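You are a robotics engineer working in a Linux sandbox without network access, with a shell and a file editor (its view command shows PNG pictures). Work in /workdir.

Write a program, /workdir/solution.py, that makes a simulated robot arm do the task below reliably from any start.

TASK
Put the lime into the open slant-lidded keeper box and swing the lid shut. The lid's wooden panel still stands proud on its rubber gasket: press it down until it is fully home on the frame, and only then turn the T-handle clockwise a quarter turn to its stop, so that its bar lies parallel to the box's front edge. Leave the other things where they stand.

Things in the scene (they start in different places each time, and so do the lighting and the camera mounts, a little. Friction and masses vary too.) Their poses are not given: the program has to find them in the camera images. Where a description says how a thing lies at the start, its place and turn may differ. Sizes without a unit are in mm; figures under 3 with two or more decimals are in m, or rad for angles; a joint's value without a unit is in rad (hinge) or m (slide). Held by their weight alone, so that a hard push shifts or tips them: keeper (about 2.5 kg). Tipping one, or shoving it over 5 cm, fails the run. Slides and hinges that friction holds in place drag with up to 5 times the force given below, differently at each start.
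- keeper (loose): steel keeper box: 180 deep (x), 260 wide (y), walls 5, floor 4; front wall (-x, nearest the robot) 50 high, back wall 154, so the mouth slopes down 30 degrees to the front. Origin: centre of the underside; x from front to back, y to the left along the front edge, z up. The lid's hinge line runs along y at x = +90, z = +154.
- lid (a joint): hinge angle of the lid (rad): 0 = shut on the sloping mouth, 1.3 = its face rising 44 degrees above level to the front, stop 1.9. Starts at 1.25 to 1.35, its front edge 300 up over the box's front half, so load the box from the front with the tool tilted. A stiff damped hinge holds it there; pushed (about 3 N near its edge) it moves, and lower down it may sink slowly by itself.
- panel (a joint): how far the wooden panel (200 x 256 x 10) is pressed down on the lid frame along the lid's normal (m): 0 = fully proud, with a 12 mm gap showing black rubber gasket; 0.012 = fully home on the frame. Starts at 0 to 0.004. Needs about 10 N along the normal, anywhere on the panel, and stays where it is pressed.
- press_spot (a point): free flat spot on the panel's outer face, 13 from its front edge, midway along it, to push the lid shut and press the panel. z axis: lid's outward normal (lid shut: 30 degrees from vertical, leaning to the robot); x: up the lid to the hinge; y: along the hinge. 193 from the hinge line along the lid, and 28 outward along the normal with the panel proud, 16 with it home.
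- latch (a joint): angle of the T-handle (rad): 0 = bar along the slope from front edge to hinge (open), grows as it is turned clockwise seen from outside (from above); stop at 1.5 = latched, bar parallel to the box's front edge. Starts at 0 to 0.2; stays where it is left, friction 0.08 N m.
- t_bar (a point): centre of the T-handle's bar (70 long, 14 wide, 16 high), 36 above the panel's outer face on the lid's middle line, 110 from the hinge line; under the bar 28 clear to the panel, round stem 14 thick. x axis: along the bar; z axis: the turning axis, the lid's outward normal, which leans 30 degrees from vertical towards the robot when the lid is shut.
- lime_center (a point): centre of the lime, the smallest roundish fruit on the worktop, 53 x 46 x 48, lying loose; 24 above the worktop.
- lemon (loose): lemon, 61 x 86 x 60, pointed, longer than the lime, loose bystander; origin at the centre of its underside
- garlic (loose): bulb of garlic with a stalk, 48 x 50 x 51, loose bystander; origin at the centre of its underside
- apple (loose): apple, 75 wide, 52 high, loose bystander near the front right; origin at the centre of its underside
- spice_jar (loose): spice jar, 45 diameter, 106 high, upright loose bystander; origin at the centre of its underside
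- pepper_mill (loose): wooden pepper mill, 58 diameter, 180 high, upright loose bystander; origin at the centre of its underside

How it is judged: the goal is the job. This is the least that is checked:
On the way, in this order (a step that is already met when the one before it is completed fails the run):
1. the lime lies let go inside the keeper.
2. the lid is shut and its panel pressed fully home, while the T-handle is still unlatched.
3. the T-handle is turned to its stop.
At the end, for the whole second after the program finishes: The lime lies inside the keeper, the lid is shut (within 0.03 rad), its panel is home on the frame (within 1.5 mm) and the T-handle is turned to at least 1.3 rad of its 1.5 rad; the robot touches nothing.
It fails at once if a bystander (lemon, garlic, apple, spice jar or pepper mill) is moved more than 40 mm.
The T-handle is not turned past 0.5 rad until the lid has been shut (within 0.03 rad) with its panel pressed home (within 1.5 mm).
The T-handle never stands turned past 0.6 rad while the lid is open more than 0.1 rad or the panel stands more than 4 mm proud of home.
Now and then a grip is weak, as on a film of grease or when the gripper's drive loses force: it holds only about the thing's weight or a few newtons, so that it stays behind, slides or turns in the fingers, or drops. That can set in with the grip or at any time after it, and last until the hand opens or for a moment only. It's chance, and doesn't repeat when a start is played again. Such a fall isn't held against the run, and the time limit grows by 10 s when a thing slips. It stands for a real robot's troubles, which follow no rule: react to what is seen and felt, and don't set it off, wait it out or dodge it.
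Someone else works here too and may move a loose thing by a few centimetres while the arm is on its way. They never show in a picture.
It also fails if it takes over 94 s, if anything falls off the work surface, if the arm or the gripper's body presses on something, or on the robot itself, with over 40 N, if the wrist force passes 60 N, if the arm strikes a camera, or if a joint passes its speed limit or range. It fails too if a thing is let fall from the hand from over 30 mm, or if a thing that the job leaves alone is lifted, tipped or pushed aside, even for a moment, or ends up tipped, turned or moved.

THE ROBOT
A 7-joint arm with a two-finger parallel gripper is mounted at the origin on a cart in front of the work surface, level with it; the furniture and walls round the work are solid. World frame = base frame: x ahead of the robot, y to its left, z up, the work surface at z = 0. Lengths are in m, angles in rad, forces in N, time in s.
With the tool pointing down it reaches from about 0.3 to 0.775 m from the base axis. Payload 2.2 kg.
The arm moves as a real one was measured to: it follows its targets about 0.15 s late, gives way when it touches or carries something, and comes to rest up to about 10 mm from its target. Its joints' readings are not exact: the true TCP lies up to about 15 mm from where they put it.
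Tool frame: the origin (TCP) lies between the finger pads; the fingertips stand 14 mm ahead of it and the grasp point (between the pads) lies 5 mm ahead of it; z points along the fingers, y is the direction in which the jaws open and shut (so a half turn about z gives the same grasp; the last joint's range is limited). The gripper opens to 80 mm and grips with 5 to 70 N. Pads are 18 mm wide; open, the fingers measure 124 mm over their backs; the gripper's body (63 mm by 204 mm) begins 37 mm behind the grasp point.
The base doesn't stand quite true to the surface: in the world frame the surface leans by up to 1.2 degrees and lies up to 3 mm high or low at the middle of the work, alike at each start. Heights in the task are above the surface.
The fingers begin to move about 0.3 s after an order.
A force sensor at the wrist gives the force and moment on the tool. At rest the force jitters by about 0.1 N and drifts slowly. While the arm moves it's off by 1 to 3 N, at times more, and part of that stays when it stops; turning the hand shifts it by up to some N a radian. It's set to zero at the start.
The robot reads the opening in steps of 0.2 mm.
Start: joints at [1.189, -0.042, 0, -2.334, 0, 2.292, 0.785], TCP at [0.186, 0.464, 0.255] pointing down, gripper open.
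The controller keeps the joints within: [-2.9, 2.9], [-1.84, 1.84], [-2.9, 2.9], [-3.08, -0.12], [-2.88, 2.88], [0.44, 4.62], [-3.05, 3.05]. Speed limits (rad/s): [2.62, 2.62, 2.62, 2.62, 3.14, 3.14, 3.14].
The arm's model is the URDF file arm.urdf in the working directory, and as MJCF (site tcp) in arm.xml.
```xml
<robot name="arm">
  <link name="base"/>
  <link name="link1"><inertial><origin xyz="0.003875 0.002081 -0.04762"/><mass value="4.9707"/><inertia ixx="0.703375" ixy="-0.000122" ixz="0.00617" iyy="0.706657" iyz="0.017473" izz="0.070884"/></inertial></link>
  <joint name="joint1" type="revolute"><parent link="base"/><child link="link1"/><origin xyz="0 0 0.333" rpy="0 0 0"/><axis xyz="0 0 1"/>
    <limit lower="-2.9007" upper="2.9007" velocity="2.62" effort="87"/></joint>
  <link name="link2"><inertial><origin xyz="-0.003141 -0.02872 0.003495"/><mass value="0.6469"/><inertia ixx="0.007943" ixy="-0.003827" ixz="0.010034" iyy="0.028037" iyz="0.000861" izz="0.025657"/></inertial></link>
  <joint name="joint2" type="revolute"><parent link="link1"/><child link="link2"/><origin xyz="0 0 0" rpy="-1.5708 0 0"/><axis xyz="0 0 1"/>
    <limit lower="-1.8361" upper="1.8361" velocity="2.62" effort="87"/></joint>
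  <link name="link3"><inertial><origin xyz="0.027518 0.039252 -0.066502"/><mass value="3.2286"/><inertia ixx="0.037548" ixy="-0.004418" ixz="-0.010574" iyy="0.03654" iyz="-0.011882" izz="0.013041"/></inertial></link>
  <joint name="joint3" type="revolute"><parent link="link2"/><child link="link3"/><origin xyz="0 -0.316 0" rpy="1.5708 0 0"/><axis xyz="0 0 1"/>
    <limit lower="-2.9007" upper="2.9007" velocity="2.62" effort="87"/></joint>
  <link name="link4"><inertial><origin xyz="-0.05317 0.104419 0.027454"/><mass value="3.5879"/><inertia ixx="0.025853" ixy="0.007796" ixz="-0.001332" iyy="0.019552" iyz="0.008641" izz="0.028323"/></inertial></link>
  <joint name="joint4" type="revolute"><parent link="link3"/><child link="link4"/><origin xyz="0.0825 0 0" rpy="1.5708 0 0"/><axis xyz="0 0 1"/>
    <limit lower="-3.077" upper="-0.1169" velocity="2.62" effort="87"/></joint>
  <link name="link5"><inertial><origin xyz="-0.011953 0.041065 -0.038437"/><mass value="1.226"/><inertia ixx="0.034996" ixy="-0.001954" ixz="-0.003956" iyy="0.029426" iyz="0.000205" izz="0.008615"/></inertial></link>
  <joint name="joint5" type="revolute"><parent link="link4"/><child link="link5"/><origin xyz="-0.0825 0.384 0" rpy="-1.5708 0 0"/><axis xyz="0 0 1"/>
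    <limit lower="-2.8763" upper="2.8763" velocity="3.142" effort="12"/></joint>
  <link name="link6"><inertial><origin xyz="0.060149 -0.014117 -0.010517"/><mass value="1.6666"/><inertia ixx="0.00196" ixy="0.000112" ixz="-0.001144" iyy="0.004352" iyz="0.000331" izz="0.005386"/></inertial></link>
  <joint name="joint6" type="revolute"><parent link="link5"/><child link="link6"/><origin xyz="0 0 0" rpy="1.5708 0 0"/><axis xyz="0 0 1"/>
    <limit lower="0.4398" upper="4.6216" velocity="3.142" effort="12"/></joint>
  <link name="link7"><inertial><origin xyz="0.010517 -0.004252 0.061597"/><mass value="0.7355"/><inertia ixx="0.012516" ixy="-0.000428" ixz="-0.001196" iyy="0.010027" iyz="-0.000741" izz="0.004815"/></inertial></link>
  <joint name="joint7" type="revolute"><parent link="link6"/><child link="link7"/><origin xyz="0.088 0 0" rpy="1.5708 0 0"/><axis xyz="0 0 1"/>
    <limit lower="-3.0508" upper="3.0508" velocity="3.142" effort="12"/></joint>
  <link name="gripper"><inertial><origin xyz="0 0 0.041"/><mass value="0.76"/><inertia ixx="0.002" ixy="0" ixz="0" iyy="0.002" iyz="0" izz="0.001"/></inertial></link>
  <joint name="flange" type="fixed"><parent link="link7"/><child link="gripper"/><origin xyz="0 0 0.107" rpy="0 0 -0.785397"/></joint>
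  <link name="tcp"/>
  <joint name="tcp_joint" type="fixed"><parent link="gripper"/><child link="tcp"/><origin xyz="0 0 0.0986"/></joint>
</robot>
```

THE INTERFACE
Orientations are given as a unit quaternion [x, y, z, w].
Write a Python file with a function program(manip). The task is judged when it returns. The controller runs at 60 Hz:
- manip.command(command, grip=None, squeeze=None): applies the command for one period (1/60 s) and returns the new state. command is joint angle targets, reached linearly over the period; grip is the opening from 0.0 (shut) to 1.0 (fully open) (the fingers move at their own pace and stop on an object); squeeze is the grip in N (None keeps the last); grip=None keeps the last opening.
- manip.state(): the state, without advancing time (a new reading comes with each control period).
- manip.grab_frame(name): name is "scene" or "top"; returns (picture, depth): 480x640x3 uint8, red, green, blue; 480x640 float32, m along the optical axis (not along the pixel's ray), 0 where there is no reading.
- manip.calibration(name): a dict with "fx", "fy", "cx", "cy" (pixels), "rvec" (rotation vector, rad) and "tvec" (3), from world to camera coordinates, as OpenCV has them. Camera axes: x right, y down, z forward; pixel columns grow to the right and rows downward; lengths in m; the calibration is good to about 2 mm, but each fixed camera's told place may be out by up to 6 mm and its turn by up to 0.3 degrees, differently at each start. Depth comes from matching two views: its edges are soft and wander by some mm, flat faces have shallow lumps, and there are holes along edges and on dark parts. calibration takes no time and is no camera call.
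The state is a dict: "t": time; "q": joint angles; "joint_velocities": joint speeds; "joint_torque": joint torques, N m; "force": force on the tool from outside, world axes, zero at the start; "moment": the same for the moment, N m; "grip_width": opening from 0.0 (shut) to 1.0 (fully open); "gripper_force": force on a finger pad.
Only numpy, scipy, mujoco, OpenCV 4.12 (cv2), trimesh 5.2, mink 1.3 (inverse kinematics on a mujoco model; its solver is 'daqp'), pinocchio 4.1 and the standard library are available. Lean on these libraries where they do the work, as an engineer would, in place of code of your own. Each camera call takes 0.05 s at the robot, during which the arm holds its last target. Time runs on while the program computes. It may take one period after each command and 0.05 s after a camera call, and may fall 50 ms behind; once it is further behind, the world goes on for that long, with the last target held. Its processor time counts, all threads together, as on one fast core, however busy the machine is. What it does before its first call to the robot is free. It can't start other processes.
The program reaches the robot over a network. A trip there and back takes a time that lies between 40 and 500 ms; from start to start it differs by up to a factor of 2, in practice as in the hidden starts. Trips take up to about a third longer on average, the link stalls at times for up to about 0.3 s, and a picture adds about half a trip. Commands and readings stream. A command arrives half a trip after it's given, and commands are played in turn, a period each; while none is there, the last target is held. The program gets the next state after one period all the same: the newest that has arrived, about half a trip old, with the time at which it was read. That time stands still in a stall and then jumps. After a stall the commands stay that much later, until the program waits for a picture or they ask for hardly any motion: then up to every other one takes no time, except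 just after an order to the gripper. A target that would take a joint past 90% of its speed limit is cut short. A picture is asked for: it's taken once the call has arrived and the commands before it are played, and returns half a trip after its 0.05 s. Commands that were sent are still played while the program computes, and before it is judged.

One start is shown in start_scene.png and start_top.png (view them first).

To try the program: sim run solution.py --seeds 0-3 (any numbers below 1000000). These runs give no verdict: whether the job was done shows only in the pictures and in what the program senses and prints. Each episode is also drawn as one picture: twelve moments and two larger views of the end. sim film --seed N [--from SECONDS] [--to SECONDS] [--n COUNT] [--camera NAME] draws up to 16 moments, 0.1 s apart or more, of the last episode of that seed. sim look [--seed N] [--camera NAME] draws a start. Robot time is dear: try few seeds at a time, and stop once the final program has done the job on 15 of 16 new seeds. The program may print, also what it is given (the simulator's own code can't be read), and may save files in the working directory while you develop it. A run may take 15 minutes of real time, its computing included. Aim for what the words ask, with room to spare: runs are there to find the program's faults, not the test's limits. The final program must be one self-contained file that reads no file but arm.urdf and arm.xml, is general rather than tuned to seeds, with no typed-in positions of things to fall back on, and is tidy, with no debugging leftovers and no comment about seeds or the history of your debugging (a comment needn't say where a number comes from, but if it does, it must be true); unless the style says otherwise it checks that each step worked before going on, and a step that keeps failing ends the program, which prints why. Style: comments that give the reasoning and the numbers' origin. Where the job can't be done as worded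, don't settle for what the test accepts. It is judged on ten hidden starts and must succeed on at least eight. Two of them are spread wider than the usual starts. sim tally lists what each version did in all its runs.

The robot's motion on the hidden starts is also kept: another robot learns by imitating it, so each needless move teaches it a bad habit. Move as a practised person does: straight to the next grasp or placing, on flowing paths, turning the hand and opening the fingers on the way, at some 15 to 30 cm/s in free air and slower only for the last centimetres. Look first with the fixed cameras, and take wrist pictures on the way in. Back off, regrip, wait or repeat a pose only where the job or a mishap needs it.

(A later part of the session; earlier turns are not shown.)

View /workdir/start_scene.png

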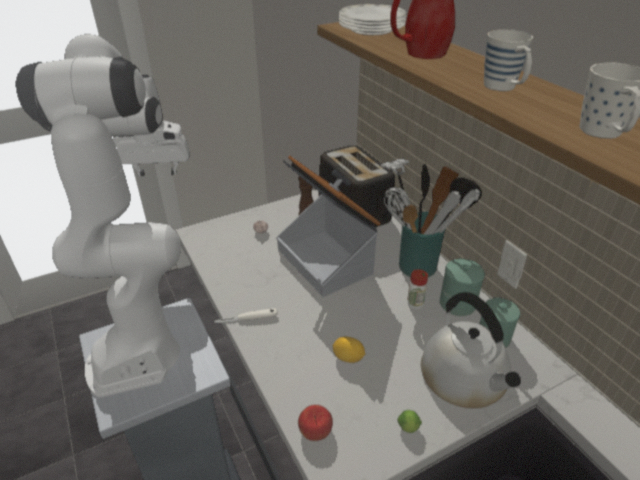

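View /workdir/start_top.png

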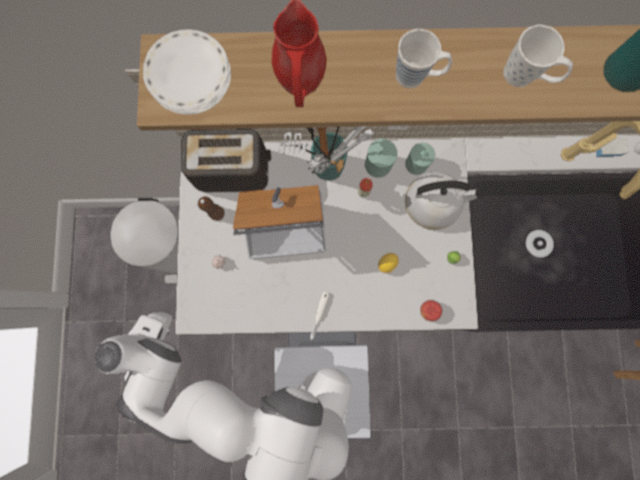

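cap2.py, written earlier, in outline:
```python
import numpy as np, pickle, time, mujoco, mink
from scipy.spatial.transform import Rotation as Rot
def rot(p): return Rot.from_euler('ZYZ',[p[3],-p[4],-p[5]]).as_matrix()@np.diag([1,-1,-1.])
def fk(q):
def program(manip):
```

```bash
cd /workdir; cat > lg.py <<'E'
import sys,pickle,numpy as np,solution as S
from cap2 import fk
np.set_printoptions(precision=1,suppress=True,linewidth=200,sign=' ',floatmode='fixed')
D=pickle.load(open(f'data/r_{sys.argv[1]}.pkl','rb'));K=S.Keeper(*D['keeper']);T=D['turn'];A=K.axes@K.lid_axes(0)
for i,(nm,st,p,tr,sh,g,q) in enumerate(D['log']):
    if nm in sys.argv[2].split(',') and i%int(sys.argv[3])==0:
        x,R=fk(st['q']);x=T@x+sh;R=T@R
        ro=S.Rotation.from_matrix(S.tool_axes(p).T@R).as_rotvec()
        if len(sys.argv)>4: print('%.2f %-6.6s'%(st['t'],nm),'cmd',p[:3]*1e3,'err',(x-p[:3])*1e3,'trim',tr*1e3,'F',T@st['force'],'dq',(st['q']-q)*100,'w%.1f'%(st['grip_width']*80))
        else: print('%.2f %-6.6s'%(st['t'],nm),'cmd',K.lid_local(p[:3],0)*1e3,'at',K.lid_local(x,0)*1e3,'Fk',T@st['force']@K.axes,'Fl',T@st['force']@A,'Mz %.2f'%(T@st['moment']@R[:,2]),'spin %.2f'%p[5],'ro',ro*100,'w%.1f'%(st['grip_width']*80))
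E
python lg.py 8061 shut_lid,press_panel,latch,turn_to_stop 8; python lg.py 83100 shut_lid,press_panel,latch,turn_to_stop 8;  python lg.py 83100 pick_lime,place_lime,rise_over_lid,grip 12 w
```

View /workdir/pics/film_15_1.png

```text
11.68 shut_l cmd [  22.9    4.4  228.4] at [  31.5    6.0  216.6] Fk [-3.5 -0.4 -0.3] Fl [ 3.1 -0.4  1.5] Mz 0.02 spin 0.03 ro [ 1.4  0.8 -1.1] w45.1
11.82 shut_l cmd [  32.3    2.9  223.9] at [  30.8    6.0  217.2] Fk [-3.0  0.1 -0.7] Fl [ 3.0  0.1  0.9] Mz 0.01 spin 0.03 ro [ 1.4  0.5 -0.9] w45.1
11.94 shut_l cmd [  50.2    0.6  216.0] at [  32.5    5.9  216.4] Fk [-2.1 -0.4  1.1] Fl [ 1.3 -0.4  2.0] Mz 0.02 spin 0.03 ro [ 1.3 -1.2 -0.6] w45.1
12.08 shut_l cmd [ 68.5  -0.9 208.9] at [  46.7    5.1  209.1] Fk [-1.5  1.1  4.1] Fl [-0.8  1.1  4.3] Mz 0.03 spin 0.03 ro [ 1.2 -5.3 -0.3] w45.1
12.21 shut_l cmd [ 86.6  -1.5 202.2] at [  59.4    4.3  203.9] Fk [-2.9  2.0  8.1] Fl [-1.6  2.0  8.5] Mz 0.03 spin 0.03 ro [ 1.1 -7.2 -0.1] w45.1
12.33 shut_l cmd [103.7  -1.8 193.9] at [  75.6    3.8  199.1] Fk [-2.4  1.8  6.2] Fl [-1.0  1.8  6.6] Mz 0.05 spin 0.03 ro [ 1.1 -8.4 -0.1] w45.1
12.47 shut_l cmd [120.4  -2.2 184.2] at [  96.3    3.2  191.1] Fk [-4.5  3.8  5.0] Fl [ 1.4  3.8  6.6] Mz 0.06 spin 0.03 ro [ 1.0 -8.6 -0.0] w45.1
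12.61 shut_l cmd [136.1  -2.5 173.5] at [ 115.3    3.2  181.3] Fk [-3.0  4.2  4.3] Fl [ 0.4  4.2  5.2] Mz 0.04 spin 0.03 ro [ 1.0 -8.6 -0.0] w45.1
12.74 shut_l cmd [151.4  -2.7 161.4] at [ 132.2    2.7  171.4] Fk [-1.3  1.6  3.4] Fl [-0.5  1.6  3.6] Mz -0.03 spin 0.03 ro [ 1.0 -8.1  0.0] w45.1
12.88 shut_l cmd [165.7  -2.9 148.4] at [ 148.9    0.1  162.9] Fk [ 0.4  1.0  2.3] Fl [-1.5  1.0  1.8] Mz -0.05 spin 0.02 ro [ 1.0 -7.3  0.5] w45.1
13.00 shut_l cmd [179.1  -3.0 134.3] at [162.5  -1.2 154.4] Fk [-0.8 -0.4  3.5] Fl [-1.1 -0.4  3.5] Mz -0.05 spin 0.02 ro [ 1.1 -7.4  0.8] w45.1
13.15 shut_l cmd [191.3  -3.1 119.3] at [179.1  -1.8 140.8] Fk [-0.8  1.9  3.4] Fl [-1.0  1.9  3.4] Mz -0.05 spin 0.01 ro [ 1.3 -6.9  0.9] w45.1
13.28 shut_l cmd [202.3  -3.1 103.2] at [191.8  -2.0 127.9] Fk [ 0.0  1.2  2.4] Fl [-1.2  1.2  2.1] Mz -0.06 spin 0.01 ro [ 1.4 -7.0  1.0] w45.1
13.41 shut_l cmd [211.8  -3.1  86.3] at [204.1  -2.1 113.5] Fk [-2.0 -0.3  1.6] Fl [ 1.0 -0.3  2.4] Mz -0.05 spin 0.01 ro [ 1.4 -7.0  0.9] w45.1
13.55 shut_l cmd [219.4  -3.0  69.3] at [215.7  -2.0  97.2] Fk [-2.4  0.7  3.4] Fl [ 0.4  0.7  4.2] Mz -0.06 spin 0.00 ro [ 1.5 -6.7  0.7] w45.1
13.68 shut_l cmd [222.1  -2.9  62.1] at [226.2  -2.0  81.4] Fk [-1.9 -0.9  1.7] Fl [ 0.8 -0.9  2.4] Mz -0.06 spin 0.00 ro [ 1.4 -5.3  0.4] w45.1
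13.82 press_ cmd [222.2  -2.9  58.8] at [234.3  -2.0  66.8] Fk [-2.1 -1.2  0.3] Fl [ 1.6 -1.2  1.3] Mz -0.04 spin 0.00 ro [ 1.2 -3.4  0.2] w45.1
13.94 press_ cmd [222.2  -2.8  54.8] at [235.9  -1.9  58.6] Fk [-8.4  0.8  6.1] Fl [ 4.2  0.8  9.4] Mz 0.06 spin 0.00 ro [ 0.9 -2.4 -0.2] w45.1
14.08 press_ cmd [222.2  -2.8  50.8] at [236.0  -1.9  57.7] Fk [-9.2  0.3  5.6] Fl [ 5.2  0.3  9.5] Mz 0.10 spin 0.00 ro [ 0.6 -2.1 -0.7] w45.1
14.21 press_ cmd [222.2  -2.7  46.8] at [236.1  -1.8  57.5] Fk [-9.3  0.3  7.1] Fl [  4.5   0.3  10.8] Mz 0.08 spin 0.00 ro [ 0.6 -2.1 -0.7] w45.1
14.34 press_ cmd [222.2  -2.6  42.8] at [236.1  -1.8  55.6] Fk [-9.8  0.2  7.6] Fl [  4.7   0.2  11.5] Mz 0.09 spin 0.00 ro [ 0.6 -2.2 -0.7] w45.1
14.47 press_ cmd [222.2  -2.6  38.8] at [236.1  -1.8  52.0] Fk [-9.8  0.9  6.9] Fl [  5.0   0.9  10.8] Mz 0.08 spin 0.00 ro [ 0.5 -2.3 -0.8] w45.1
14.62 press_ cmd [222.2  -2.5  34.8] at [234.9  -2.0  49.6] Fk [-12.2  -0.3  13.1] Fl [ 4.0 -0.3 17.5] Mz 0.06 spin 0.00 ro [ 0.4 -1.7 -0.8] w45.1
14.74 press_ cmd [222.2  -2.4  30.8] at [233.3  -2.3  48.5] Fk [-12.8  -1.3  15.2] Fl [ 3.5 -1.3 19.6] Mz 0.03 spin 0.00 ro [ 0.4 -1.2 -0.8] w45.1
14.88 press_ cmd [222.2  -2.4  26.8] at [231.2  -2.5  47.1] Fk [-13.1  -1.3  18.3] Fl [ 2.2 -1.3 22.4] Mz -0.05 spin 0.00 ro [ 0.3 -0.6 -0.8] w45.1
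15.02 press_ cmd [222.2  -2.3  22.8] at [229.1  -2.4  45.6] Fk [-14.3  -1.9  20.8] Fl [ 2.0 -1.9 25.2] Mz -0.22 spin 0.00 ro [ 0.3  0.0 -0.8] w45.1
15.15 press_ cmd [222.2  -2.2  18.8] at [226.8  -2.2  44.1] Fk [-15.0  -1.1  23.3] Fl [ 1.3 -1.1 27.7] Mz -0.28 spin 0.00 ro [ 0.3  0.7 -0.9] w45.1
15.28 press_ cmd [222.2  -2.2  15.1] at [224.5  -2.1  42.5] Fk [-15.4   0.1  25.8] Fl [  0.5   0.1  30.1] Mz -0.27 spin 0.00 ro [ 0.3  1.3 -0.9] w45.1
15.41 press_ cmd [222.2  -2.1  11.8] at [222.5  -2.0  41.1] Fk [-15.4  -0.6  28.8] Fl [-1.1 -0.6 32.7] Mz -0.22 spin 0.00 ro [ 0.3  1.9 -0.9] w45.1
15.53 press_ cmd [222.2  -2.1   8.9] at [220.7  -1.8  39.9] Fk [-16.6  -0.2  30.7] Fl [-1.0 -0.2 34.9] Mz -0.19 spin 0.00 ro [ 0.3  2.4 -1.0] w45.1
15.68 press_ cmd [222.2  -2.0   6.2] at [218.7  -1.7  38.5] Fk [-17.1  -0.1  32.5] Fl [-1.5 -0.1 36.7] Mz -0.15 spin 0.00 ro [ 0.3  3.0 -1.0] w45.1
15.81 press_ cmd [222.2  -2.0   3.7] at [217.4  -1.6  37.7] Fk [-17.2  -0.3  33.9] Fl [-2.1 -0.3 38.0] Mz -0.13 spin 0.00 ro [ 0.3  3.4 -1.0] w45.1
15.94 press_ cmd [222.2  -1.9   1.4] at [216.2  -1.5  36.9] Fk [-17.5  -0.8  36.1] Fl [-2.9 -0.8 40.0] Mz -0.10 spin 0.00 ro [ 0.3  3.7 -1.0] w45.1
16.07 press_ cmd [222.2  -1.9  -0.6] at [214.8  -1.4  35.9] Fk [-18.6  -1.1  37.2] Fl [-2.5 -1.1 41.5] Mz -0.07 spin 0.00 ro [ 0.3  4.1 -1.1] w45.1
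16.22 press_ cmd [222.2  -1.9  -2.3] at [213.3  -1.3  34.9] Fk [-18.9  -0.8  39.2] Fl [-3.2 -0.8 43.4] Mz -0.06 spin 0.00 ro [ 0.2  4.5 -1.1] w45.1
16.34 press_ cmd [222.2  -1.8  -3.9] at [212.1  -1.2  34.1] Fk [-18.8  -0.7  40.4] Fl [-4.0 -0.7 44.4] Mz -0.04 spin 0.00 ro [ 0.2  4.9 -1.1] w45.1
16.48 press_ cmd [222.2  -1.8  -5.4] at [211.1  -1.2  33.4] Fk [-19.2  -0.6  41.2] Fl [-3.9 -0.6 45.3] Mz -0.03 spin 0.00 ro [ 0.2  5.2 -1.1] w45.1
16.61 press_ cmd [222.2  -1.8  -6.6] at [210.1  -1.1  32.8] Fk [-19.2  -0.8  42.6] Fl [-4.7 -0.8 46.5] Mz -0.02 spin 0.00 ro [ 0.2  5.4 -1.1] w45.1
16.74 press_ cmd [222.2  -1.8  -7.8] at [209.3  -1.0  32.2] Fk [-19.4  -0.3  43.8] Fl [-5.1 -0.3 47.6] Mz 0.00 spin 0.00 ro [ 0.2  5.7 -1.1] w45.1
16.88 press_ cmd [222.2  -1.8  -8.8] at [208.4  -1.0  31.7] Fk [-19.6  -0.8  44.4] Fl [-5.2 -0.8 48.2] Mz 0.01 spin 0.00 ro [ 0.2  5.9 -1.2] w45.1
17.02 press_ cmd [222.2  -1.8  -9.7] at [207.7  -0.9  31.2] Fk [-19.8  -0.8  45.1] Fl [-5.4 -0.8 49.0] Mz 0.02 spin 0.00 ro [ 0.2  6.1 -1.2] w45.1
17.14 press_ cmd [222.2  -1.7 -10.5] at [207.2  -0.9  30.8] Fk [-20.0  -0.6  45.6] Fl [-5.5 -0.6 49.5] Mz 0.03 spin 0.00 ro [ 0.2  6.3 -1.2] w45.1
17.28 press_ cmd [222.2  -1.7 -11.3] at [206.6  -0.8  30.4] Fk [-19.8  -0.8  46.4] Fl [-6.0 -0.8 50.1] Mz 0.03 spin 0.00 ro [ 0.2  6.4 -1.2] w45.1
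17.42 press_ cmd [222.2  -1.7 -12.0] at [206.1  -0.8  30.1] Fk [-20.2  -0.8  46.6] Fl [-5.8 -0.8 50.5] Mz 0.05 spin 0.00 ro [ 0.2  6.6 -1.2] w45.1
17.52 press_ cmd [222.2  -1.7 -12.6] at [205.7  -0.8  29.8] Fk [-20.0  -0.8  47.1] Fl [-6.3 -0.8 50.8] Mz 0.05 spin 0.00 ro [ 0.2  6.7 -1.2] w45.1
17.68 press_ cmd [222.2  -1.7 -13.2] at [205.2  -0.7  29.5] Fk [-20.6  -0.8  47.6] Fl [-6.0 -0.8 51.6] Mz 0.05 spin 0.00 ro [ 0.2  6.8 -1.2] w45.1
17.82 press_ cmd [222.2  -1.7 -13.7] at [204.8  -0.7  29.2] Fk [-20.5  -0.6  47.9] Fl [-6.2 -0.6 51.7] Mz 0.05 spin 0.00 ro [ 0.2  6.9 -1.2] w45.1
18.21 latch  cmd [224.8  -3.5  -9.9] at [207.8  -2.6  31.2] Fk [-20.6  -0.7  48.8] Fl [-6.5 -0.7 52.6] Mz 0.07 spin 0.00 ro [ 0.2  7.2 -1.3] w45.1
18.35 latch  cmd [216.4  -2.5   1.2] at [207.6  -2.6  31.1] Fk [-20.4  -0.9  48.2] Fl [-6.5 -0.9 51.9] Mz 0.08 spin 0.00 ro [ 0.4  7.2 -1.5] w45.1
18.48 latch  cmd [204.8  -1.0  17.4] at [206.9  -2.6  31.2] Fk [-19.1  -0.9  40.1] Fl [-3.5 -0.9 44.3] Mz 0.06 spin 0.00 ro [ 0.6  7.3 -1.8] w45.1
18.61 latch  cmd [ 193.8    0.3   34.1] at [205.5  -2.3  31.2] Fk [-15.5  -1.7  27.6] Fl [-0.4 -1.7 31.7] Mz -0.04 spin 0.00 ro [ 0.8  7.4 -2.0] w45.1
18.74 latch  cmd [ 180.7    1.2   48.9] at [204.3  -2.1  31.8] Fk [-10.6  -2.7  10.6] Fl [ 3.9 -2.7 14.5] Mz -0.10 spin 0.00 ro [ 0.9  5.3 -2.1] w45.1
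18.88 latch  cmd [ 161.4    1.7   53.5] at [200.9  -1.2  33.3] Fk [-4.5 -0.6 -1.1] Fl [ 4.4 -0.6  1.3] Mz 0.04 spin 0.00 ro [ 0.6  2.2 -2.0] w45.1
19.02 latch  cmd [ 141.4    2.1   53.6] at [ 184.0    3.1   39.2] Fk [-4.4  0.6 -1.1] Fl [ 4.4  0.6  1.3] Mz 0.03 spin 0.00 ro [ 0.7  2.1 -1.9] w45.1
19.15 latch  cmd [ 124.3    2.4   53.1] at [ 161.3    4.4   45.5] Fk [-4.0 -1.1 -2.4] Fl [ 4.6 -1.1 -0.1] Mz 0.03 spin 0.00 ro [ 0.6  2.1 -1.7] w45.1
19.28 latch  cmd [ 115.9    2.5   52.7] at [ 142.4    3.9   48.1] Fk [-2.1 -0.1 -1.3] Fl [ 2.5 -0.1 -0.1] Mz 0.03 spin 0.00 ro [ 0.4  1.8 -1.4] w45.1
19.42 latch  cmd [ 108.8    2.6   52.5] at [ 130.4    4.0   48.2] Fk [-3.2  0.1 -0.6] Fl [ 3.1  0.1  1.0] Mz 0.03 spin 0.00 ro [ 0.3  1.5 -1.3] w45.1
20.34 turn_t cmd [ 107.2    2.7   52.4] at [ 117.3    5.6   48.7] Fk [-3.8  2.9 -0.9] Fl [ 3.7  2.9  1.2] Mz 0.06 spin 0.00 ro [ 0.4  1.1 -1.8] w13.4
20.48 turn_t cmd [ 107.2    2.7   52.4] at [ 117.3    5.6   48.7] Fk [-3.8  3.0 -1.1] Fl [ 3.8  3.0  1.0] Mz 0.06 spin 0.08 ro [ 0.4  1.1 -9.0] w13.4
20.61 turn_t cmd [ 107.2    2.8   52.4] at [ 117.3    5.6   48.7] Fk [-4.3  2.5 -1.0] Fl [ 4.2  2.5  1.3] Mz -0.22 spin 0.23 ro [  0.5   1.0 -23.3] w13.4
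20.75 turn_t cmd [ 107.2    2.9   52.4] at [ 117.3    6.0   48.7] Fk [-3.8  4.5 -1.7] Fl [ 4.1  4.5  0.4] Mz -0.24 spin 0.40 ro [  0.7   1.0 -32.5] w13.4
20.88 turn_t cmd [ 107.2    3.3   52.4] at [ 117.2    6.7   48.7] Fk [-4.7  3.7 -2.2] Fl [ 5.2  3.7  0.5] Mz -0.22 spin 0.58 ro [  0.9   0.8 -36.7] w13.4
21.01 turn_t cmd [ 107.2    3.6   52.3] at [ 117.0    7.6   48.8] Fk [-1.3  7.1 -2.4] Fl [ 2.4  7.1 -1.5] Mz -0.22 spin 0.75 ro [  1.1   0.6 -37.7] w13.4
21.15 turn_t cmd [ 107.1    4.3   52.0] at [ 116.6    8.4   48.9] Fk [-2.2  6.7 -3.7] Fl [ 3.8  6.7 -2.1] Mz -0.22 spin 0.93 ro [  1.3   0.4 -37.0] w13.4
21.27 turn_t cmd [ 107.1    5.0   51.8] at [ 116.2    8.8   49.0] Fk [-1.8  7.2 -3.4] Fl [ 3.3  7.2 -2.1] Mz -0.20 spin 1.10 ro [  1.4   0.2 -38.8] w13.4
21.42 turn_t cmd [ 107.1    5.6   51.5] at [ 115.7    9.3   49.1] Fk [-1.5  7.1 -2.1] Fl [ 2.4  7.1 -1.1] Mz -0.19 spin 1.27 ro [  1.5  -0.1 -37.5] w13.4
21.53 turn_t cmd [ 106.9    6.3   51.3] at [ 115.2    9.7   49.2] Fk [-2.3  7.5 -2.0] Fl [ 3.0  7.5 -0.6] Mz -0.18 spin 1.38 ro [  1.5  -0.3 -33.7] w13.4
21.68 turn_t cmd [ 106.8    7.0   51.1] at [ 114.5   10.0   49.3] Fk [-0.4  7.0 -2.3] Fl [ 1.5  7.0 -1.8] Mz -0.15 spin 1.45 ro [  1.6  -0.5 -23.7] w13.4
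21.82 turn_t cmd [ 106.5    7.7   50.8] at [ 113.9   10.2   49.4] Fk [-0.1  6.7 -1.8] Fl [ 1.0  6.7 -1.5] Mz -0.15 spin 1.49 ro [  1.6  -0.6 -15.6] w13.4
21.95 turn_t cmd [ 106.3    8.3   50.6] at [ 113.5   10.3   49.4] Fk [ 0.2  6.3 -3.0] Fl [ 1.3  6.3 -2.7] Mz -0.14 spin 1.52 ro [  1.5  -0.7 -10.9] w13.4
22.08 turn_t cmd [ 106.0    8.9   50.2] at [ 113.3   10.3   49.4] Fk [ 0.6  5.8 -2.7] Fl [ 0.8  5.8 -2.7] Mz -0.15 spin 1.55 ro [ 1.5 -0.8 -8.9] w13.4
22.21 turn_t cmd [ 105.7    9.5   49.8] at [ 113.1   10.4   49.4] Fk [ 0.6  5.5 -2.8] Fl [ 0.9  5.5 -2.7] Mz -0.15 spin 1.57 ro [ 1.4 -0.8 -8.4] w13.4
23.14 latch  cmd [ 105.4    9.9   53.6] at [ 114.6    9.3   48.7] Fk [-4.4  4.6 -1.1] Fl [ 4.4  4.6  1.2] Mz 0.10 spin 1.60 ro [ 0.5 -0.4 -1.5] w44.6
23.28 latch  cmd [ 105.4    9.8   71.2] at [ 114.6    9.3   48.7] Fk [-4.5  4.7 -1.1] Fl [ 4.4  4.7  1.3] Mz 0.10 spin 1.60 ro [ 0.5  0.0 -1.4] w45.1
23.42 latch  cmd [ 105.4    9.5   96.3] at [ 113.0    9.4   50.8] Fk [-4.0  4.7 -2.5] Fl [ 4.7  4.7 -0.2] Mz 0.09 spin 1.62 ro [ 0.9  0.6 -1.4] w45.1
23.55 latch  cmd [ 105.4    9.4  108.6] at [ 108.1    9.4   65.4] Fk [-4.2  4.1 -2.3] Fl [ 4.8  4.1  0.1] Mz 0.10 spin 1.62 ro [ 2.0  0.6 -1.1] w45.1
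13.20 shut_l cmd [ -7.3  10.4 209.5] at [ -0.3  13.2 201.1] Fk [ 4.2 -3.4  1.3] Fl [-4.3 -3.4 -0.9] Mz 0.05 spin 0.27 ro [ 1.5  0.3  1.1] w45.1
13.34 shut_l cmd [   3.5    6.8  201.3] at [ -0.5  13.2 201.3] Fk [ 4.1 -3.4  0.7] Fl [-3.9 -3.4 -1.5] Mz 0.05 spin 0.27 ro [ 1.4 -0.1  1.8] w45.1
13.47 shut_l cmd [  21.3    4.0  193.3] at [   1.8   12.7  200.1] Fk [ 3.9 -2.8  2.5] Fl [-4.6 -2.8  0.2] Mz 0.05 spin 0.26 ro [ 0.8 -2.1  2.4] w45.1
13.60 shut_l cmd [  39.9    3.0  187.7] at [  14.5    9.2  191.9] Fk [ 3.9 -1.8  7.1] Fl [-6.9 -1.8  4.3] Mz 0.04 spin 0.27 ro [-0.6 -6.4  2.2] w45.1
13.73 shut_l cmd [  57.3    2.4  180.4] at [  26.6    7.8  186.1] Fk [ 3.2 -1.4  9.9] Fl [-7.7 -1.4  7.0] Mz 0.07 spin 0.27 ro [-1.1 -7.9  2.0] w45.1
13.87 shut_l cmd [  72.0    1.9  173.0] at [  44.9    7.4  181.3] Fk [ 1.4 -1.6  9.8] Fl [-6.1 -1.6  7.8] Mz 0.08 spin 0.27 ro [-1.1 -8.3  1.6] w45.1
14.01 shut_l cmd [  86.0    1.5  164.7] at [  65.8    7.0  174.0] Fk [ 1.4 -0.9  9.3] Fl [-5.9 -0.9  7.4] Mz 0.10 spin 0.28 ro [-0.8 -8.1  1.2] w45.1
14.13 shut_l cmd [  99.6    1.0  155.6] at [  81.6    6.4  166.0] Fk [ 1.2  0.3  7.4] Fl [-4.7  0.3  5.8] Mz 0.12 spin 0.28 ro [-0.5 -8.2  1.2] w45.1
14.28 shut_l cmd [ 114.3    0.6  144.2] at [  96.9    5.8  156.6] Fk [ 5.1  0.6  4.9] Fl [-6.8  0.6  1.7] Mz 0.04 spin 0.28 ro [-0.1 -8.2  1.4] w44.8
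14.40 shut_l cmd [ 127.4    0.5  132.8] at [ 108.4    4.5  149.3] Fk [ 7.6 -0.5  4.9] Fl [-9.0 -0.5  0.4] Mz -0.01 spin 0.24 ro [ 1.7 -7.8  1.6] w45.1
14.54 shut_l cmd [ 139.5    0.4  120.8] at [ 123.3    2.3  138.2] Fk [ 7.0 -0.5  5.0] Fl [-8.5 -0.5  0.8] Mz -0.04 spin 0.20 ro [ 3.6 -7.3  1.6] w45.1
14.67 shut_l cmd [ 150.8    0.4  107.9] at [ 135.8    0.9  126.6] Fk [ 6.5 -1.0  5.5] Fl [-8.4 -1.0  1.5] Mz -0.05 spin 0.16 ro [ 5.0 -7.5  1.6] w45.1
14.80 shut_l cmd [ 161.2    0.5   94.3] at [147.9  -0.0 113.6] Fk [ 6.4 -1.4  6.4] Fl [-8.7 -1.4  2.3] Mz -0.06 spin 0.12 ro [ 6.1 -7.4  1.0] w45.1
14.94 shut_l cmd [ 170.6    0.7   79.9] at [160.1  -0.9  99.6] Fk [ 5.4 -2.7  5.6] Fl [-7.5 -2.7  2.2] Mz -0.06 spin 0.09 ro [ 6.8 -7.1 -0.2] w45.1
15.07 shut_l cmd [ 178.9    1.0   64.6] at [170.9  -1.5  86.2] Fk [ 5.2 -1.9  6.6] Fl [-7.8 -1.9  3.1] Mz -0.06 spin 0.05 ro [ 7.2 -7.1 -1.3] w45.1
15.20 shut_l cmd [ 185.6    1.3   49.3] at [180.1  -1.5  73.5] Fk [ 6.0 -3.2  5.8] Fl [-8.1 -3.2  2.0] Mz -0.05 spin 0.02 ro [ 7.4 -7.1 -1.6] w45.1
15.33 shut_l cmd [ 188.1    1.5   42.5] at [190.0  -1.5  59.8] Fk [ 4.3 -2.5  4.7] Fl [-6.1 -2.5  1.9] Mz -0.05 spin 0.00 ro [ 6.3 -6.0 -1.7] w45.1
15.47 press_ cmd [ 188.2    1.5   40.6] at [197.7  -1.3  45.9] Fk [ 4.9 -3.1  5.5] Fl [-7.0 -3.1  2.3] Mz -0.04 spin 0.00 ro [ 4.5 -4.2 -1.8] w45.1
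15.60 press_ cmd [ 188.2    1.6   36.6] at [199.1  -0.9  38.7] Fk [ 1.5 -3.1  9.8] Fl [-6.2 -3.1  7.8] Mz 0.03 spin 0.00 ro [ 3.2 -3.1 -1.9] w45.1
15.74 press_ cmd [ 188.2    1.7   32.6] at [ 200.2    0.7   38.2] Fk [ 4.6 -3.9  5.4] Fl [-6.7 -3.9  2.4] Mz 0.01 spin 0.00 ro [ 1.5 -2.5 -1.5] w45.1
15.88 press_ cmd [ 188.2    1.8   28.6] at [ 200.2    0.8   37.4] Fk [-0.9 -3.9  9.8] Fl [-4.2 -3.9  8.9] Mz 0.08 spin 0.00 ro [ 1.0 -2.3 -1.2] w45.1
16.01 press_ cmd [ 188.2    1.9   24.6] at [ 200.2    0.7   36.7] Fk [-2.0 -2.6 10.2] Fl [-3.4 -2.6  9.8] Mz 0.09 spin 0.00 ro [ 0.9 -2.3 -1.1] w45.1
16.14 press_ cmd [ 188.2    2.0   20.6] at [ 200.2    0.8   34.5] Fk [-1.2 -3.2 10.1] Fl [-4.0 -3.2  9.4] Mz 0.08 spin 0.00 ro [ 0.6 -2.3 -1.2] w45.1
16.27 press_ cmd [ 188.2    2.0   16.6] at [ 200.2    0.9   30.9] Fk [-1.3 -3.5 10.2] Fl [-4.0 -3.5  9.5] Mz 0.09 spin 0.00 ro [ 0.3 -2.4 -1.3] w45.1
16.55 latch  cmd [ 188.1    0.1   16.1] at [199.0  -1.2  29.3] Fk [-8.1 -4.3 20.8] Fl [-3.4 -4.3 22.0] Mz 0.07 spin 0.00 ro [ 0.8 -1.6 -0.8] w45.1
16.70 latch  cmd [ 188.1    0.4   26.5] at [198.3  -1.3  29.0] Fk [-7.9 -4.4 20.6] Fl [-3.5 -4.4 21.8] Mz 0.04 spin 0.00 ro [ 0.9 -1.4 -0.3] w45.1
16.82 latch  cmd [ 186.3    0.8   46.2] at [198.2  -1.3  29.0] Fk [-7.9 -4.6 19.7] Fl [-3.0 -4.6 21.1] Mz 0.07 spin 0.00 ro [ 0.7 -1.4 -0.2] w45.1
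16.97 latch  cmd [ 170.1    1.5   54.9] at [197.4  -1.2  30.4] Fk [ 3.3 -3.8  1.3] Fl [-3.5 -3.8 -0.5] Mz 0.07 spin 0.03 ro [ 0.4 -1.0 -3.2] w45.1
17.09 latch  cmd [ 150.8    2.3   55.4] at [189.5  -0.2  36.5] Fk [ 4.0 -3.5  2.6] Fl [-4.7 -3.5  0.2] Mz 0.06 spin 0.06 ro [ 0.1  1.0 -6.8] w45.1
17.23 latch  cmd [ 131.9    3.1   54.9] at [ 173.9    1.7   44.2] Fk [ 3.6 -3.4  1.2] Fl [-3.8 -3.4 -0.7] Mz 0.07 spin 0.09 ro [ 0.1  2.1 -8.0] w45.1
17.37 latch  cmd [ 121.7    3.6   54.6] at [ 152.0    3.2   48.8] Fk [ 4.1 -3.5  1.7] Fl [-4.4 -3.5 -0.6] Mz 0.07 spin 0.10 ro [ 0.1  2.1 -6.7] w45.1
17.50 latch  cmd [ 114.0    3.9   54.3] at [ 135.7    3.4   50.3] Fk [ 4.4 -2.8  2.3] Fl [-4.9 -2.8 -0.2] Mz 0.08 spin 0.12 ro [-0.1  1.9 -5.3] w45.1
18.57 turn_t cmd [ 110.3    4.1   54.2] at [ 119.6    7.7   51.7] Fk [ 3.4 -0.4  1.9] Fl [-3.9 -0.4 -0.1] Mz -0.24 spin 0.13 ro [-0.1  1.4 -3.6] w13.7
18.69 turn_t cmd [ 110.3    4.1   54.2] at [ 119.6    7.7   51.7] Fk [ 3.4 -0.5  1.7] Fl [-3.8 -0.5 -0.2] Mz -0.25 spin 0.21 ro [ -0.0   1.4 -11.9] w13.7
18.83 turn_t cmd [ 110.3    4.1   54.2] at [ 119.6    7.7   51.7] Fk [ 3.6  1.9  1.3] Fl [-3.7  1.9 -0.7] Mz -0.36 spin 0.38 ro [  0.1   1.4 -26.2] w13.7
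18.95 turn_t cmd [ 110.3    4.3   54.1] at [ 119.6    8.2   51.7] Fk [ 5.7  1.8 -0.9] Fl [-4.5  1.8 -3.6] Mz -0.35 spin 0.55 ro [  0.3   1.3 -36.0] w13.7
19.09 turn_t cmd [ 110.2    4.5   53.8] at [ 119.5    8.9   51.8] Fk [ 5.5  0.1 -1.6] Fl [-4.0  0.1 -4.1] Mz -0.35 spin 0.72 ro [  0.6   1.2 -38.9] w13.7
19.22 turn_t cmd [ 110.2    4.6   53.8] at [ 119.3    9.4   51.9] Fk [ 5.0  0.4  0.9] Fl [-4.8  0.4 -1.7] Mz -0.34 spin 0.90 ro [  0.9   1.1 -41.1] w13.7
19.37 turn_t cmd [ 110.2    4.6   53.7] at [ 119.0   10.0   52.0] Fk [ 5.7 -0.6 -1.4] Fl [-4.2 -0.6 -4.0] Mz -0.34 spin 1.07 ro [  1.2   0.9 -39.3] w13.7
19.50 turn_t cmd [ 110.2    4.6   53.7] at [ 118.5   10.3   52.1] Fk [ 5.6 -0.5  0.3] Fl [-5.0 -0.5 -2.6] Mz -0.34 spin 1.24 ro [  1.4   0.7 -39.2] w13.7
19.63 turn_t cmd [ 110.2    4.6   53.7] at [ 117.9   10.5   52.3] Fk [ 4.9 -0.8  0.2] Fl [-4.3 -0.8 -2.3] Mz -0.33 spin 1.37 ro [  1.6   0.5 -34.3] w13.7
19.77 turn_t cmd [ 110.2    4.7   53.6] at [ 117.3   10.8   52.4] Fk [ 6.5 -3.4  0.2] Fl [-5.7 -3.4 -3.1] Mz -0.32 spin 1.44 ro [  1.8   0.3 -25.6] w13.7
19.89 turn_t cmd [ 110.2    4.6   53.6] at [ 116.8   10.9   52.5] Fk [ 5.4 -3.9 -0.4] Fl [-4.5 -3.9 -3.0] Mz -0.31 spin 1.49 ro [  1.9   0.1 -18.7] w13.7
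20.02 turn_t cmd [ 110.2    4.6   53.6] at [ 116.4   11.0   52.5] Fk [ 6.0 -3.4 -0.2] Fl [-5.1 -3.4 -3.2] Mz -0.32 spin 1.51 ro [  1.9   0.0 -13.4] w13.7
20.16 turn_t cmd [ 110.2    4.6   53.6] at [ 116.2   11.0   52.6] Fk [ 6.1 -3.9  0.1] Fl [-5.3 -3.9 -3.0] Mz -0.32 spin 1.54 ro [  2.0  -0.1 -10.9] w13.7
20.29 turn_t cmd [ 110.2    4.6   53.6] at [ 116.0   11.0   52.6] Fk [ 5.8 -3.4  0.1] Fl [-5.0 -3.4 -2.8] Mz -0.32 spin 1.57 ro [  2.0  -0.1 -10.0] w13.7
20.43 turn_t cmd [ 110.2    4.6   53.6] at [ 115.9   11.0   52.6] Fk [ 5.9 -3.3 -0.1] Fl [-5.0 -3.3 -3.0] Mz -0.32 spin 1.59 ro [ 2.0 -0.2 -9.8] w13.7
20.57 turn_t cmd [ 110.2    4.6   53.6] at [ 115.7   11.0   52.6] Fk [ 5.9 -3.4 -0.1] Fl [-5.0 -3.4 -3.0] Mz -0.32 spin 1.62 ro [ 2.0 -0.3 -9.5] w13.7
20.69 turn_t cmd [ 110.2    4.6   53.5] at [ 115.6   11.0   52.6] Fk [ 5.8 -3.5  0.0] Fl [-5.0 -3.5 -2.9] Mz -0.47 spin 1.65 ro [ 2.0 -0.3 -9.7] w13.7
21.50 latch  cmd [ 110.2    4.6   53.8] at [ 117.9    4.9   50.8] Fk [ 0.9 -8.2  0.2] Fl [-0.9 -8.2 -0.3] Mz 0.09 spin 1.66 ro [ 1.1  0.5 -2.3] w43.2
21.62 latch  cmd [ 110.2    4.4   61.5] at [ 117.9    4.9   50.7] Fk [ 0.9 -8.0  0.2] Fl [-0.9 -8.0 -0.3] Mz 0.08 spin 1.68 ro [ 1.1  1.5 -2.2] w44.8
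21.77 latch  cmd [ 110.2    3.9   81.9] at [ 117.6    4.9   51.1] Fk [ 1.1 -7.2  0.1] Fl [-1.0 -7.2 -0.5] Mz 0.08 spin 1.72 ro [ 1.1  3.8 -2.1] w45.1
21.89 latch  cmd [ 110.2    3.4  103.8] at [ 114.2    4.1   57.0] Fk [ 1.6 -9.2 -1.2] Fl [-0.8 -9.2 -1.8] Mz 0.08 spin 1.76 ro [ 2.0  5.8 -1.3] w45.1
22.02 latch  cmd [ 110.2    3.1  113.1] at [ 106.6    3.2   75.6] Fk [ 1.3 -7.7 -0.6] Fl [-0.8 -7.7 -1.2] Mz 0.07 spin 1.78 ro [ 4.0  5.1 -0.3] w45.1
0.41 pick_l cmd [ 182.0  461.3  255.9] err [-0.1  0.1  0.0] trim [ 0.0  0.0  0.0] F [-0.2 -0.1  0.0] dq [ 0.0 -0.5  0.0 -1.0 -0.0  1.7  0.0] w80.1
0.61 pick_l cmd [ 190.3  445.6  253.8] err [-8.4 15.8  2.1] trim [ 0.0  0.0  0.0] F [-0.1  0.2  0.3] dq [ 2.8  2.5  0.0  3.4  0.0 -0.1 -1.0] w80.1
0.81 pick_l cmd [ 211.1  404.2  248.3] err [-22.5  48.6   1.9] trim [-0.0 -0.1  0.5] F [-2.3  0.9 -0.2] dq [ 8.8 10.4 -0.2 12.8  0.1 -4.3 -4.1] w80.1
1.02 pick_l cmd [ 233.6  356.5  242.0] err [-24.5  65.1   0.6] trim [-1.4 -1.0  2.8] F [ 1.4  1.4 -0.6] dq [12.6 16.4 -0.9 18.6  0.2 -8.1 -6.9] w80.1
1.21 pick_l cmd [ 254.8  308.9  235.7] err [-22.9  66.5   3.7] trim [-3.7 -2.2  5.1] F [ 2.6  1.7 -0.9] dq [14.7 17.4 -1.6 19.0  0.3 -9.2 -7.7] w80.1
1.42 pick_l cmd [ 274.8  261.3  229.4] err [-23.6  61.0   6.9] trim [-5.2 -3.3  6.2] F [ 0.5 -0.4 -1.8] dq [16.0 14.9 -1.8 15.9  0.4 -8.7 -6.5] w80.1
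1.61 pick_l cmd [ 293.6  214.0  223.0] err [-26.4  61.1   8.9] trim [-5.3 -3.2  6.3] F [ 1.7  1.4  1.2] dq [18.3 12.0 -1.9 13.2  0.5 -8.7 -4.9] w80.1
1.81 pick_l cmd [ 311.2  166.8  216.7] err [-26.5  59.9   9.5] trim [-4.2 -2.8  5.9] F [ 1.6 -0.2 -1.2] dq [19.6  8.3 -2.0  9.9  0.5 -8.9 -3.4] w80.1
2.02 pick_l cmd [ 327.8  119.6  210.3] err [-24.7  58.1   9.4] trim [-2.9 -1.9  5.4] F [ 2.8 -1.9  0.4] dq [19.7  4.2 -2.1  6.6  0.6 -9.2 -2.3] w80.1
2.22 pick_l cmd [ 343.4   72.2  203.8] err [-23.1  59.4   9.6] trim [-1.5 -1.6  4.8] F [ 1.2 -3.3  0.7] dq [20.1  0.3 -2.2  3.8  0.7 -9.8 -0.8] w80.1
2.41 pick_l cmd [ 358.2   24.3  197.1] err [-23.1  62.7  11.9] trim [-0.3 -1.4  4.1] F [ 4.4 -2.5 -0.2] dq [ 20.6  -4.6  -2.2   0.7   0.7 -10.9   0.6] w80.1
2.61 pick_l cmd [372.1 -24.4 190.2] err [-23.6  63.5  15.9] trim [ 1.2 -0.5  2.2] F [ 3.1 -3.6  0.1] dq [ 19.5 -11.0  -2.2  -3.2   0.8 -12.1   0.4] w80.1
2.82 pick_l cmd [385.1 -74.0 183.0] err [-24.5  63.5  14.9] trim [ 3.4  0.2 -0.2] F [ 3.5 -3.0  0.3] dq [ 17.7 -15.1  -2.2  -7.5   0.9 -11.0  -0.4] w80.1
3.02 pick_l cmd [ 397.2 -124.5  175.4] err [-22.2  66.4  14.6] trim [ 5.8  1.2 -2.2] F [ 2.3 -7.0  2.6] dq [ 16.2 -17.0  -2.0 -10.4   0.9  -9.5  -1.0] w80.1
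3.22 pick_l cmd [ 408.3 -175.8  167.3] err [-18.5  68.9  13.7] trim [ 7.7  1.5 -3.7] F [ 2.7 -6.3  1.7] dq [ 14.7 -17.3  -1.8 -12.4   0.9  -7.7  -1.4] w80.1
3.40 pick_l cmd [ 418.2 -227.9  158.6] err [-16.0  75.0  13.7] trim [ 8.7  1.4 -4.6] F [ 2.4 -6.0  1.7] dq [ 14.1 -17.8  -1.5 -14.8   0.9  -5.9  -1.5] w80.1
3.62 pick_l cmd [ 426.7 -280.5  148.9] err [-12.1  72.1  13.0] trim [ 9.0  1.0 -4.9] F [ 2.5 -5.8 -1.0] dq [ 11.8 -16.7  -1.2 -15.7   0.8  -3.7  -1.2] w80.1
3.82 pick_l cmd [ 433.7 -333.3  137.2] err [-9.9 73.0 15.0] trim [ 8.9  0.9 -4.8] F [ 5.0 -5.6  0.7] dq [ 10.5 -16.9  -0.9 -17.4   0.8  -2.0  -0.1] w80.1
4.02 pick_l cmd [ 437.9 -375.1  123.4] err [-6.5 62.9 18.2] trim [ 8.8  1.2 -4.5] F [ 2.4 -4.5  1.9] dq [  8.1 -15.8  -0.8 -16.5   0.7  -1.3   2.1] w80.1
4.21 pick_l cmd [ 438.5 -384.8  114.1] err [-2.0 26.7 13.9] trim [ 8.7  1.3 -4.1] F [ 4.2 -7.7  1.8] dq [ 3.1 -9.3 -0.8 -8.4  0.7 -2.2  1.7] w80.1
4.82 pick_l cmd [ 440.7 -385.7   98.5] err [  2.4  13.2   6.7] trim [ 8.7  1.3 -4.1] F [ 2.6 -6.1  0.7] dq [ 1.6 -5.0 -0.6 -3.7  0.6 -3.3  1.5] w80.1
5.02 pick_l cmd [ 447.9 -394.5   61.8] err [-4.6 19.2 39.1] trim [ 6.9 -0.5 -2.2] F [ 3.3 -6.6  2.0] dq [  2.0 -14.1  -0.6  -8.7   0.4  -7.8   2.1] w80.1
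5.21 pick_l cmd [ 451.0 -397.3   45.7] err [-6.3 13.3 24.4] trim [ 6.2 -2.9 -1.1] F [ 3.0 -7.9 -0.2] dq [  1.4 -10.0  -0.6  -7.5   0.3  -5.5   1.8] w80.1
5.42 pick_l cmd [ 453.2 -399.3   34.1] err [-2.3  6.7  8.1] trim [ 6.9 -5.3 -0.3] F [ 2.4 -5.9 -1.1] dq [ 1.2 -4.8 -0.6 -4.8  0.3 -2.7  1.7] w80.1
5.60 grip   cmd [ 454.6 -400.5   26.9] err [ 0.6  3.1  9.9] trim [ 6.6 -6.4 -0.0] F [ 2.6 -6.3  1.3] dq [ 1.3 -4.4 -0.6 -3.6  0.3 -3.2  1.7] w80.1
5.82 grip   cmd [ 454.6 -400.5   26.9] err [ 1.7  0.2  1.7] trim [ 6.6 -6.4 -0.0] F [ 2.8 -6.5  0.6] dq [ 1.0 -1.9 -0.6 -1.7  0.3 -2.8  1.5] w80.1
6.02 grip   cmd [ 454.6 -400.5   26.9] err [ 2.7 -1.0  0.6] trim [ 6.6 -6.4 -0.0] F [ 2.8 -6.0  0.9] dq [ 1.0 -1.3 -0.6 -1.2  0.3 -2.6  1.4] w76.7
6.22 grip   cmd [ 454.6 -400.5   26.9] err [ 3.0 -1.2  0.9] trim [ 6.6 -6.4 -0.0] F [ 2.7 -6.2  0.7] dq [ 1.0 -1.3 -0.6 -1.1  0.3 -2.6  1.4] w57.8
6.41 grip   cmd [ 454.6 -400.5   26.9] err [ 3.1 -1.3  0.9] trim [ 6.6 -6.4 -0.0] F [ 2.8 -6.0  0.7] dq [ 1.0 -1.3 -0.6 -1.1  0.3 -2.6  1.4] w43.2
6.62 place_ cmd [ 452.6 -398.3   37.6] err [ 5.1 -3.5 -9.8] trim [ 6.6 -6.4 -0.0] F [ 2.6 -5.9  0.9] dq [ 0.9  1.9 -0.6  1.0  0.3 -1.6  1.4] w43.2
6.82 place_ cmd [ 445.7 -381.9   75.9] err [ 13.0 -20.9 -45.8] trim [ 5.5 -5.9 -0.2] F [ 2.6 -6.3 -1.4] dq [-0.3 14.1 -0.7 10.7  0.4  0.5  1.6] w43.2
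7.02 place_ cmd [ 440.3 -341.8  112.5] err [ 21.2 -58.4 -54.7] trim [ 3.2 -3.9 -1.2] F [ 2.8 -8.1  0.3] dq [-4.8 22.4 -0.3 22.2  0.4 -2.9  1.7] w43.2
7.22 place_ cmd [ 438.8 -291.8  132.2] err [ 18.8 -69.2 -32.6] trim [ 0.8 -2.4 -2.7] F [ 2.3 -5.6  1.1] dq [ -8.6  17.9   1.0  23.0   0.2 -11.3   2.0] w43.2
7.41 place_ cmd [ 439.5 -239.6  141.6] err [ 10.7 -64.2 -21.0] trim [-1.6 -3.2 -1.5] F [ 2.1 -3.9  1.9] dq [-10.0  12.8   1.5  19.3   0.1 -15.8   2.1] w43.2
7.61 place_ cmd [ 441.5 -187.2  145.5] err [  3.3 -63.0 -16.7] trim [-4.0 -4.1  0.9] F [ 2.5 -5.4 -0.4] dq [-11.5  10.0   1.6  15.6  -0.0 -15.4   0.9] w43.2
7.80 place_ cmd [ 444.2 -135.2  146.2] err [ -1.1 -65.7 -11.2] trim [-5.5 -4.4  3.3] F [ 3.5 -4.0  1.4] dq [-13.5   7.2   1.9  12.7  -0.0 -15.1  -1.7] w43.2
8.01 place_ cmd [447.7 -83.6 145.0] err [ -5.5 -63.1  -5.6] trim [-5.7 -4.6  5.7] F [ 2.1 -5.9  0.6] dq [-14.3   3.6   2.0   8.4   0.1 -13.5  -4.9] w43.2
8.22 place_ cmd [452.1 -32.4 142.4] err [ -8.4 -60.2  -0.8] trim [-4.8 -4.8  7.8] F [ 1.7 -3.3  2.0] dq [-14.4   0.4   2.1   4.3   0.1 -11.3  -6.6] w43.2
8.42 place_ cmd [ 458.2   18.6  138.4] err [-11.4 -60.1   6.0] trim [-3.3 -5.1  8.6] F [ 2.1 -4.6  2.4] dq [-14.4  -3.7   2.2   0.1   0.2 -10.1  -7.8] w43.2
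8.62 place_ cmd [ 467.0   58.1  133.0] err [-16.9 -49.0  14.2] trim [-1.2 -5.5  6.9] F [ 3.4 -6.0  1.0] dq [-11.4  -8.7   2.1  -4.9   0.3  -8.5  -7.5] w43.2
8.97 place_ cmd [ 462.9   58.1  133.0] err [-10.2  -3.9   7.3] trim [ 1.0 -6.3  4.7] F [ 2.5 -4.1  2.7] dq [-1.6 -4.4  2.3 -2.8 -0.0 -4.9 -1.5] w43.2
9.16 place_ cmd [ 477.7   55.5  122.6] err [-19.2  -3.9  12.1] trim [ 1.0 -6.3  4.7] F [ 3.1 -3.8  1.8] dq [-0.8 -7.3  1.6 -6.0 -0.0 -4.3 -1.2] w43.2
9.37 place_ cmd [ 515.3   50.4   92.0] err [-46.7  -0.7  39.4] trim [ 1.8 -3.9  4.3] F [ 1.7 -3.7  2.6] dq [  0.4 -20.0   1.2 -17.5  -0.2  -5.1  -1.0] w43.2
9.57 place_ cmd [ 546.2   48.7   60.6] err [-45.7  -1.4  49.2] trim [ 1.3 -1.6  3.0] F [ 3.6 -4.6  2.9] dq [  0.4 -22.1   0.4 -19.2  -0.3  -5.7  -1.2] w43.2
9.75 place_ cmd [ 556.7   48.8   48.2] err [-30.1  -2.4  28.8] trim [ 1.3  0.0  2.6] F [ 3.0 -4.8  1.4] dq [ -0.3 -13.7   0.3 -12.6  -0.3  -5.3  -1.4] w43.2
9.97 place_ cmd [ 564.1   49.2   38.8] err [-17.7  -0.9  13.5] trim [ 2.7  0.6  3.9] F [ 1.6 -3.5  0.1] dq [-0.4 -7.0  0.4 -7.3 -0.4 -3.7 -1.4] w43.2
10.16 grip   cmd [ 568.3   49.5   33.0] err [-12.5  -0.3  11.8] trim [ 3.9  0.6  5.0] F [ 2.6 -2.9  1.1] dq [-0.4 -5.4  0.4 -5.8 -0.4 -3.0 -1.4] w43.2
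10.37 grip   cmd [ 568.3   49.5   33.0] err [-4.3  0.4  6.4] trim [ 3.9  0.6  5.0] F [ 3.0 -4.6  1.4] dq [-0.4 -2.6  0.4 -2.5 -0.4 -3.0 -1.4] w43.2
10.56 grip   cmd [ 568.3   49.5   33.0] err [-1.4  0.6  5.7] trim [ 3.9  0.6  5.0] F [ 2.5 -3.6  2.5] dq [-0.4 -1.9  0.4 -1.5 -0.4 -3.0 -1.4] w43.2
10.77 grip   cmd [ 568.3   49.5   33.0] err [-1.6  0.6  5.2] trim [ 3.9  0.6  5.0] F [ 2.6 -3.9  2.6] dq [-0.4 -1.9  0.4 -1.5 -0.4 -3.0 -1.4] w59.6
10.96 rise_o cmd [ 564.7   49.2   38.1] err [ 1.9  0.9  0.1] trim [ 3.9  0.6  5.0] F [ 2.8 -3.8  2.4] dq [-0.4  0.1  0.4  0.4 -0.4 -2.9 -1.4] w69.6
11.17 rise_o cmd [ 545.7   47.9   66.1] err [ 21.1   2.2 -27.7] trim [ 3.7  0.5  4.5] F [ 2.2 -3.7  2.0] dq [-0.4 10.9  0.4 10.0 -0.4 -1.1 -1.5] w70.1
11.36 rise_o cmd [ 518.0   47.1  114.0] err [ 44.1   2.5 -63.4] trim [ 2.8  0.1  3.7] F [ 3.0 -4.7  0.9] dq [-0.7 27.1  0.3 20.1 -0.3  9.1 -2.0] w70.1
11.56 rise_o cmd [ 494.9   48.1  164.2] err [ 49.3  -0.6 -66.1] trim [ 0.5 -0.2  1.8] F [ 1.8 -4.5  2.6] dq [-1.1 33.1  0.2 17.8 -0.2 24.3 -3.1] w70.1
11.77 rise_o cmd [ 477.9   50.5  216.1] err [ 39.9  -4.4 -62.4] trim [-1.9  0.2 -0.6] F [ 2.4 -5.5  2.6] dq [-1.7 30.8  0.1  9.3  0.2 33.1 -4.5] w68.3
11.95 rise_o cmd [ 468.7   53.6  269.1] err [ 28.2  -5.0 -68.3] trim [-4.3  0.7 -2.7] F [ 5.5 -5.2  1.1] dq [-1.9 26.4  0.1 -0.3  0.7 40.3 -5.5] w51.9
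12.17 rise_o cmd [ 472.0   56.2  321.9] err [  4.6  -3.5 -64.7] trim [-6.7  0.8 -3.8] F [ 2.8 -4.4 -0.3] dq [ -1.7  12.1   0.4 -12.7   0.9  39.0  -5.2] w45.1
12.37 rise_o cmd [ 503.8   53.6  362.2] err [-35.5   1.9 -49.7] trim [-7.8  0.9 -4.0] F [ 2.6 -2.7 -0.3] dq [ -0.0  -7.9   0.6 -26.0   1.0  32.5  -3.1] w45.1
12.57 rise_o cmd [ 546.3   46.0  355.4] err [-64.1  10.1   7.4] trim [-6.0  1.0 -5.2] F [ 1.8 -0.5  3.3] dq [  2.0 -22.1   0.7 -23.3   1.0  10.3  -0.2] w45.1
12.77 rise_o cmd [ 557.2   43.8  346.5] err [-33.7   5.2  14.4] trim [-4.7  1.0 -7.2] F [ 2.9 -4.5  2.6] dq [  0.9 -12.3   0.2  -9.9   1.0   2.1   0.4] w45.1
17.70 grip   cmd [ 538.3   47.4  145.8] err [-10.4   1.2  -9.8] trim [-7.1  1.6 -2.2] F [ 2.1 -4.3  2.1] dq [ 1.3  2.8 -0.8 -1.2 -0.1  4.4 -1.8] w45.1
17.90 grip   cmd [ 538.3   47.4  145.8] err [-6.5  0.8 -6.9] trim [-7.1  1.6 -2.2] F [ 3.1 -4.0  2.0] dq [ 1.0  2.6 -0.8 -0.1 -0.1  2.9 -1.2] w45.1
18.10 grip   cmd [ 538.3   47.4  145.8] err [-6.6  0.8 -7.1] trim [-7.1  1.6 -2.2] F [ 3.1 -4.4  2.1] dq [ 1.0  2.5 -0.8 -0.0 -0.1  2.8 -1.0] w38.0
18.30 grip   cmd [ 538.3   47.4  145.8] err [-6.1  3.6 -6.9] trim [-7.1  1.6 -2.2] F [ 6.6 -0.5 -0.2] dq [ 1.0  2.5 -0.3  0.2 -0.1  2.7 -0.9] w18.7
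18.49 grip   cmd [ 538.3   47.4  145.8] err [-5.9  5.1 -6.8] trim [-7.1  1.6 -2.2] F [ 3.3 -1.2  1.7] dq [ 0.9  2.5 -0.1  0.3 -0.1  2.6 -0.8] w13.7
20.89 grip   cmd [ 538.8   47.8  145.3] err [-2.7  7.0 -3.5] trim [-7.1  1.6 -2.2] F [-0.0 -6.1  3.2] dq [ 1.0  2.3 -0.0  1.0 -0.1  2.6 -6.3] w13.7
21.10 grip   cmd [ 538.8   47.8  145.3] err [-2.6  6.6 -3.5] trim [-7.1  1.6 -2.2] F [ 0.1 -5.4  3.8] dq [ 1.0  2.3 -0.0  1.0 -0.1  2.6 -4.2] w13.7
21.29 grip   cmd [ 538.8   47.8  145.3] err [-4.5  3.3 -5.7] trim [-7.1  1.6 -2.2] F [-1.2 -7.6 -0.2] dq [ 0.5  2.3 -0.0  0.7 -0.1  2.0 -1.9] w24.6
```

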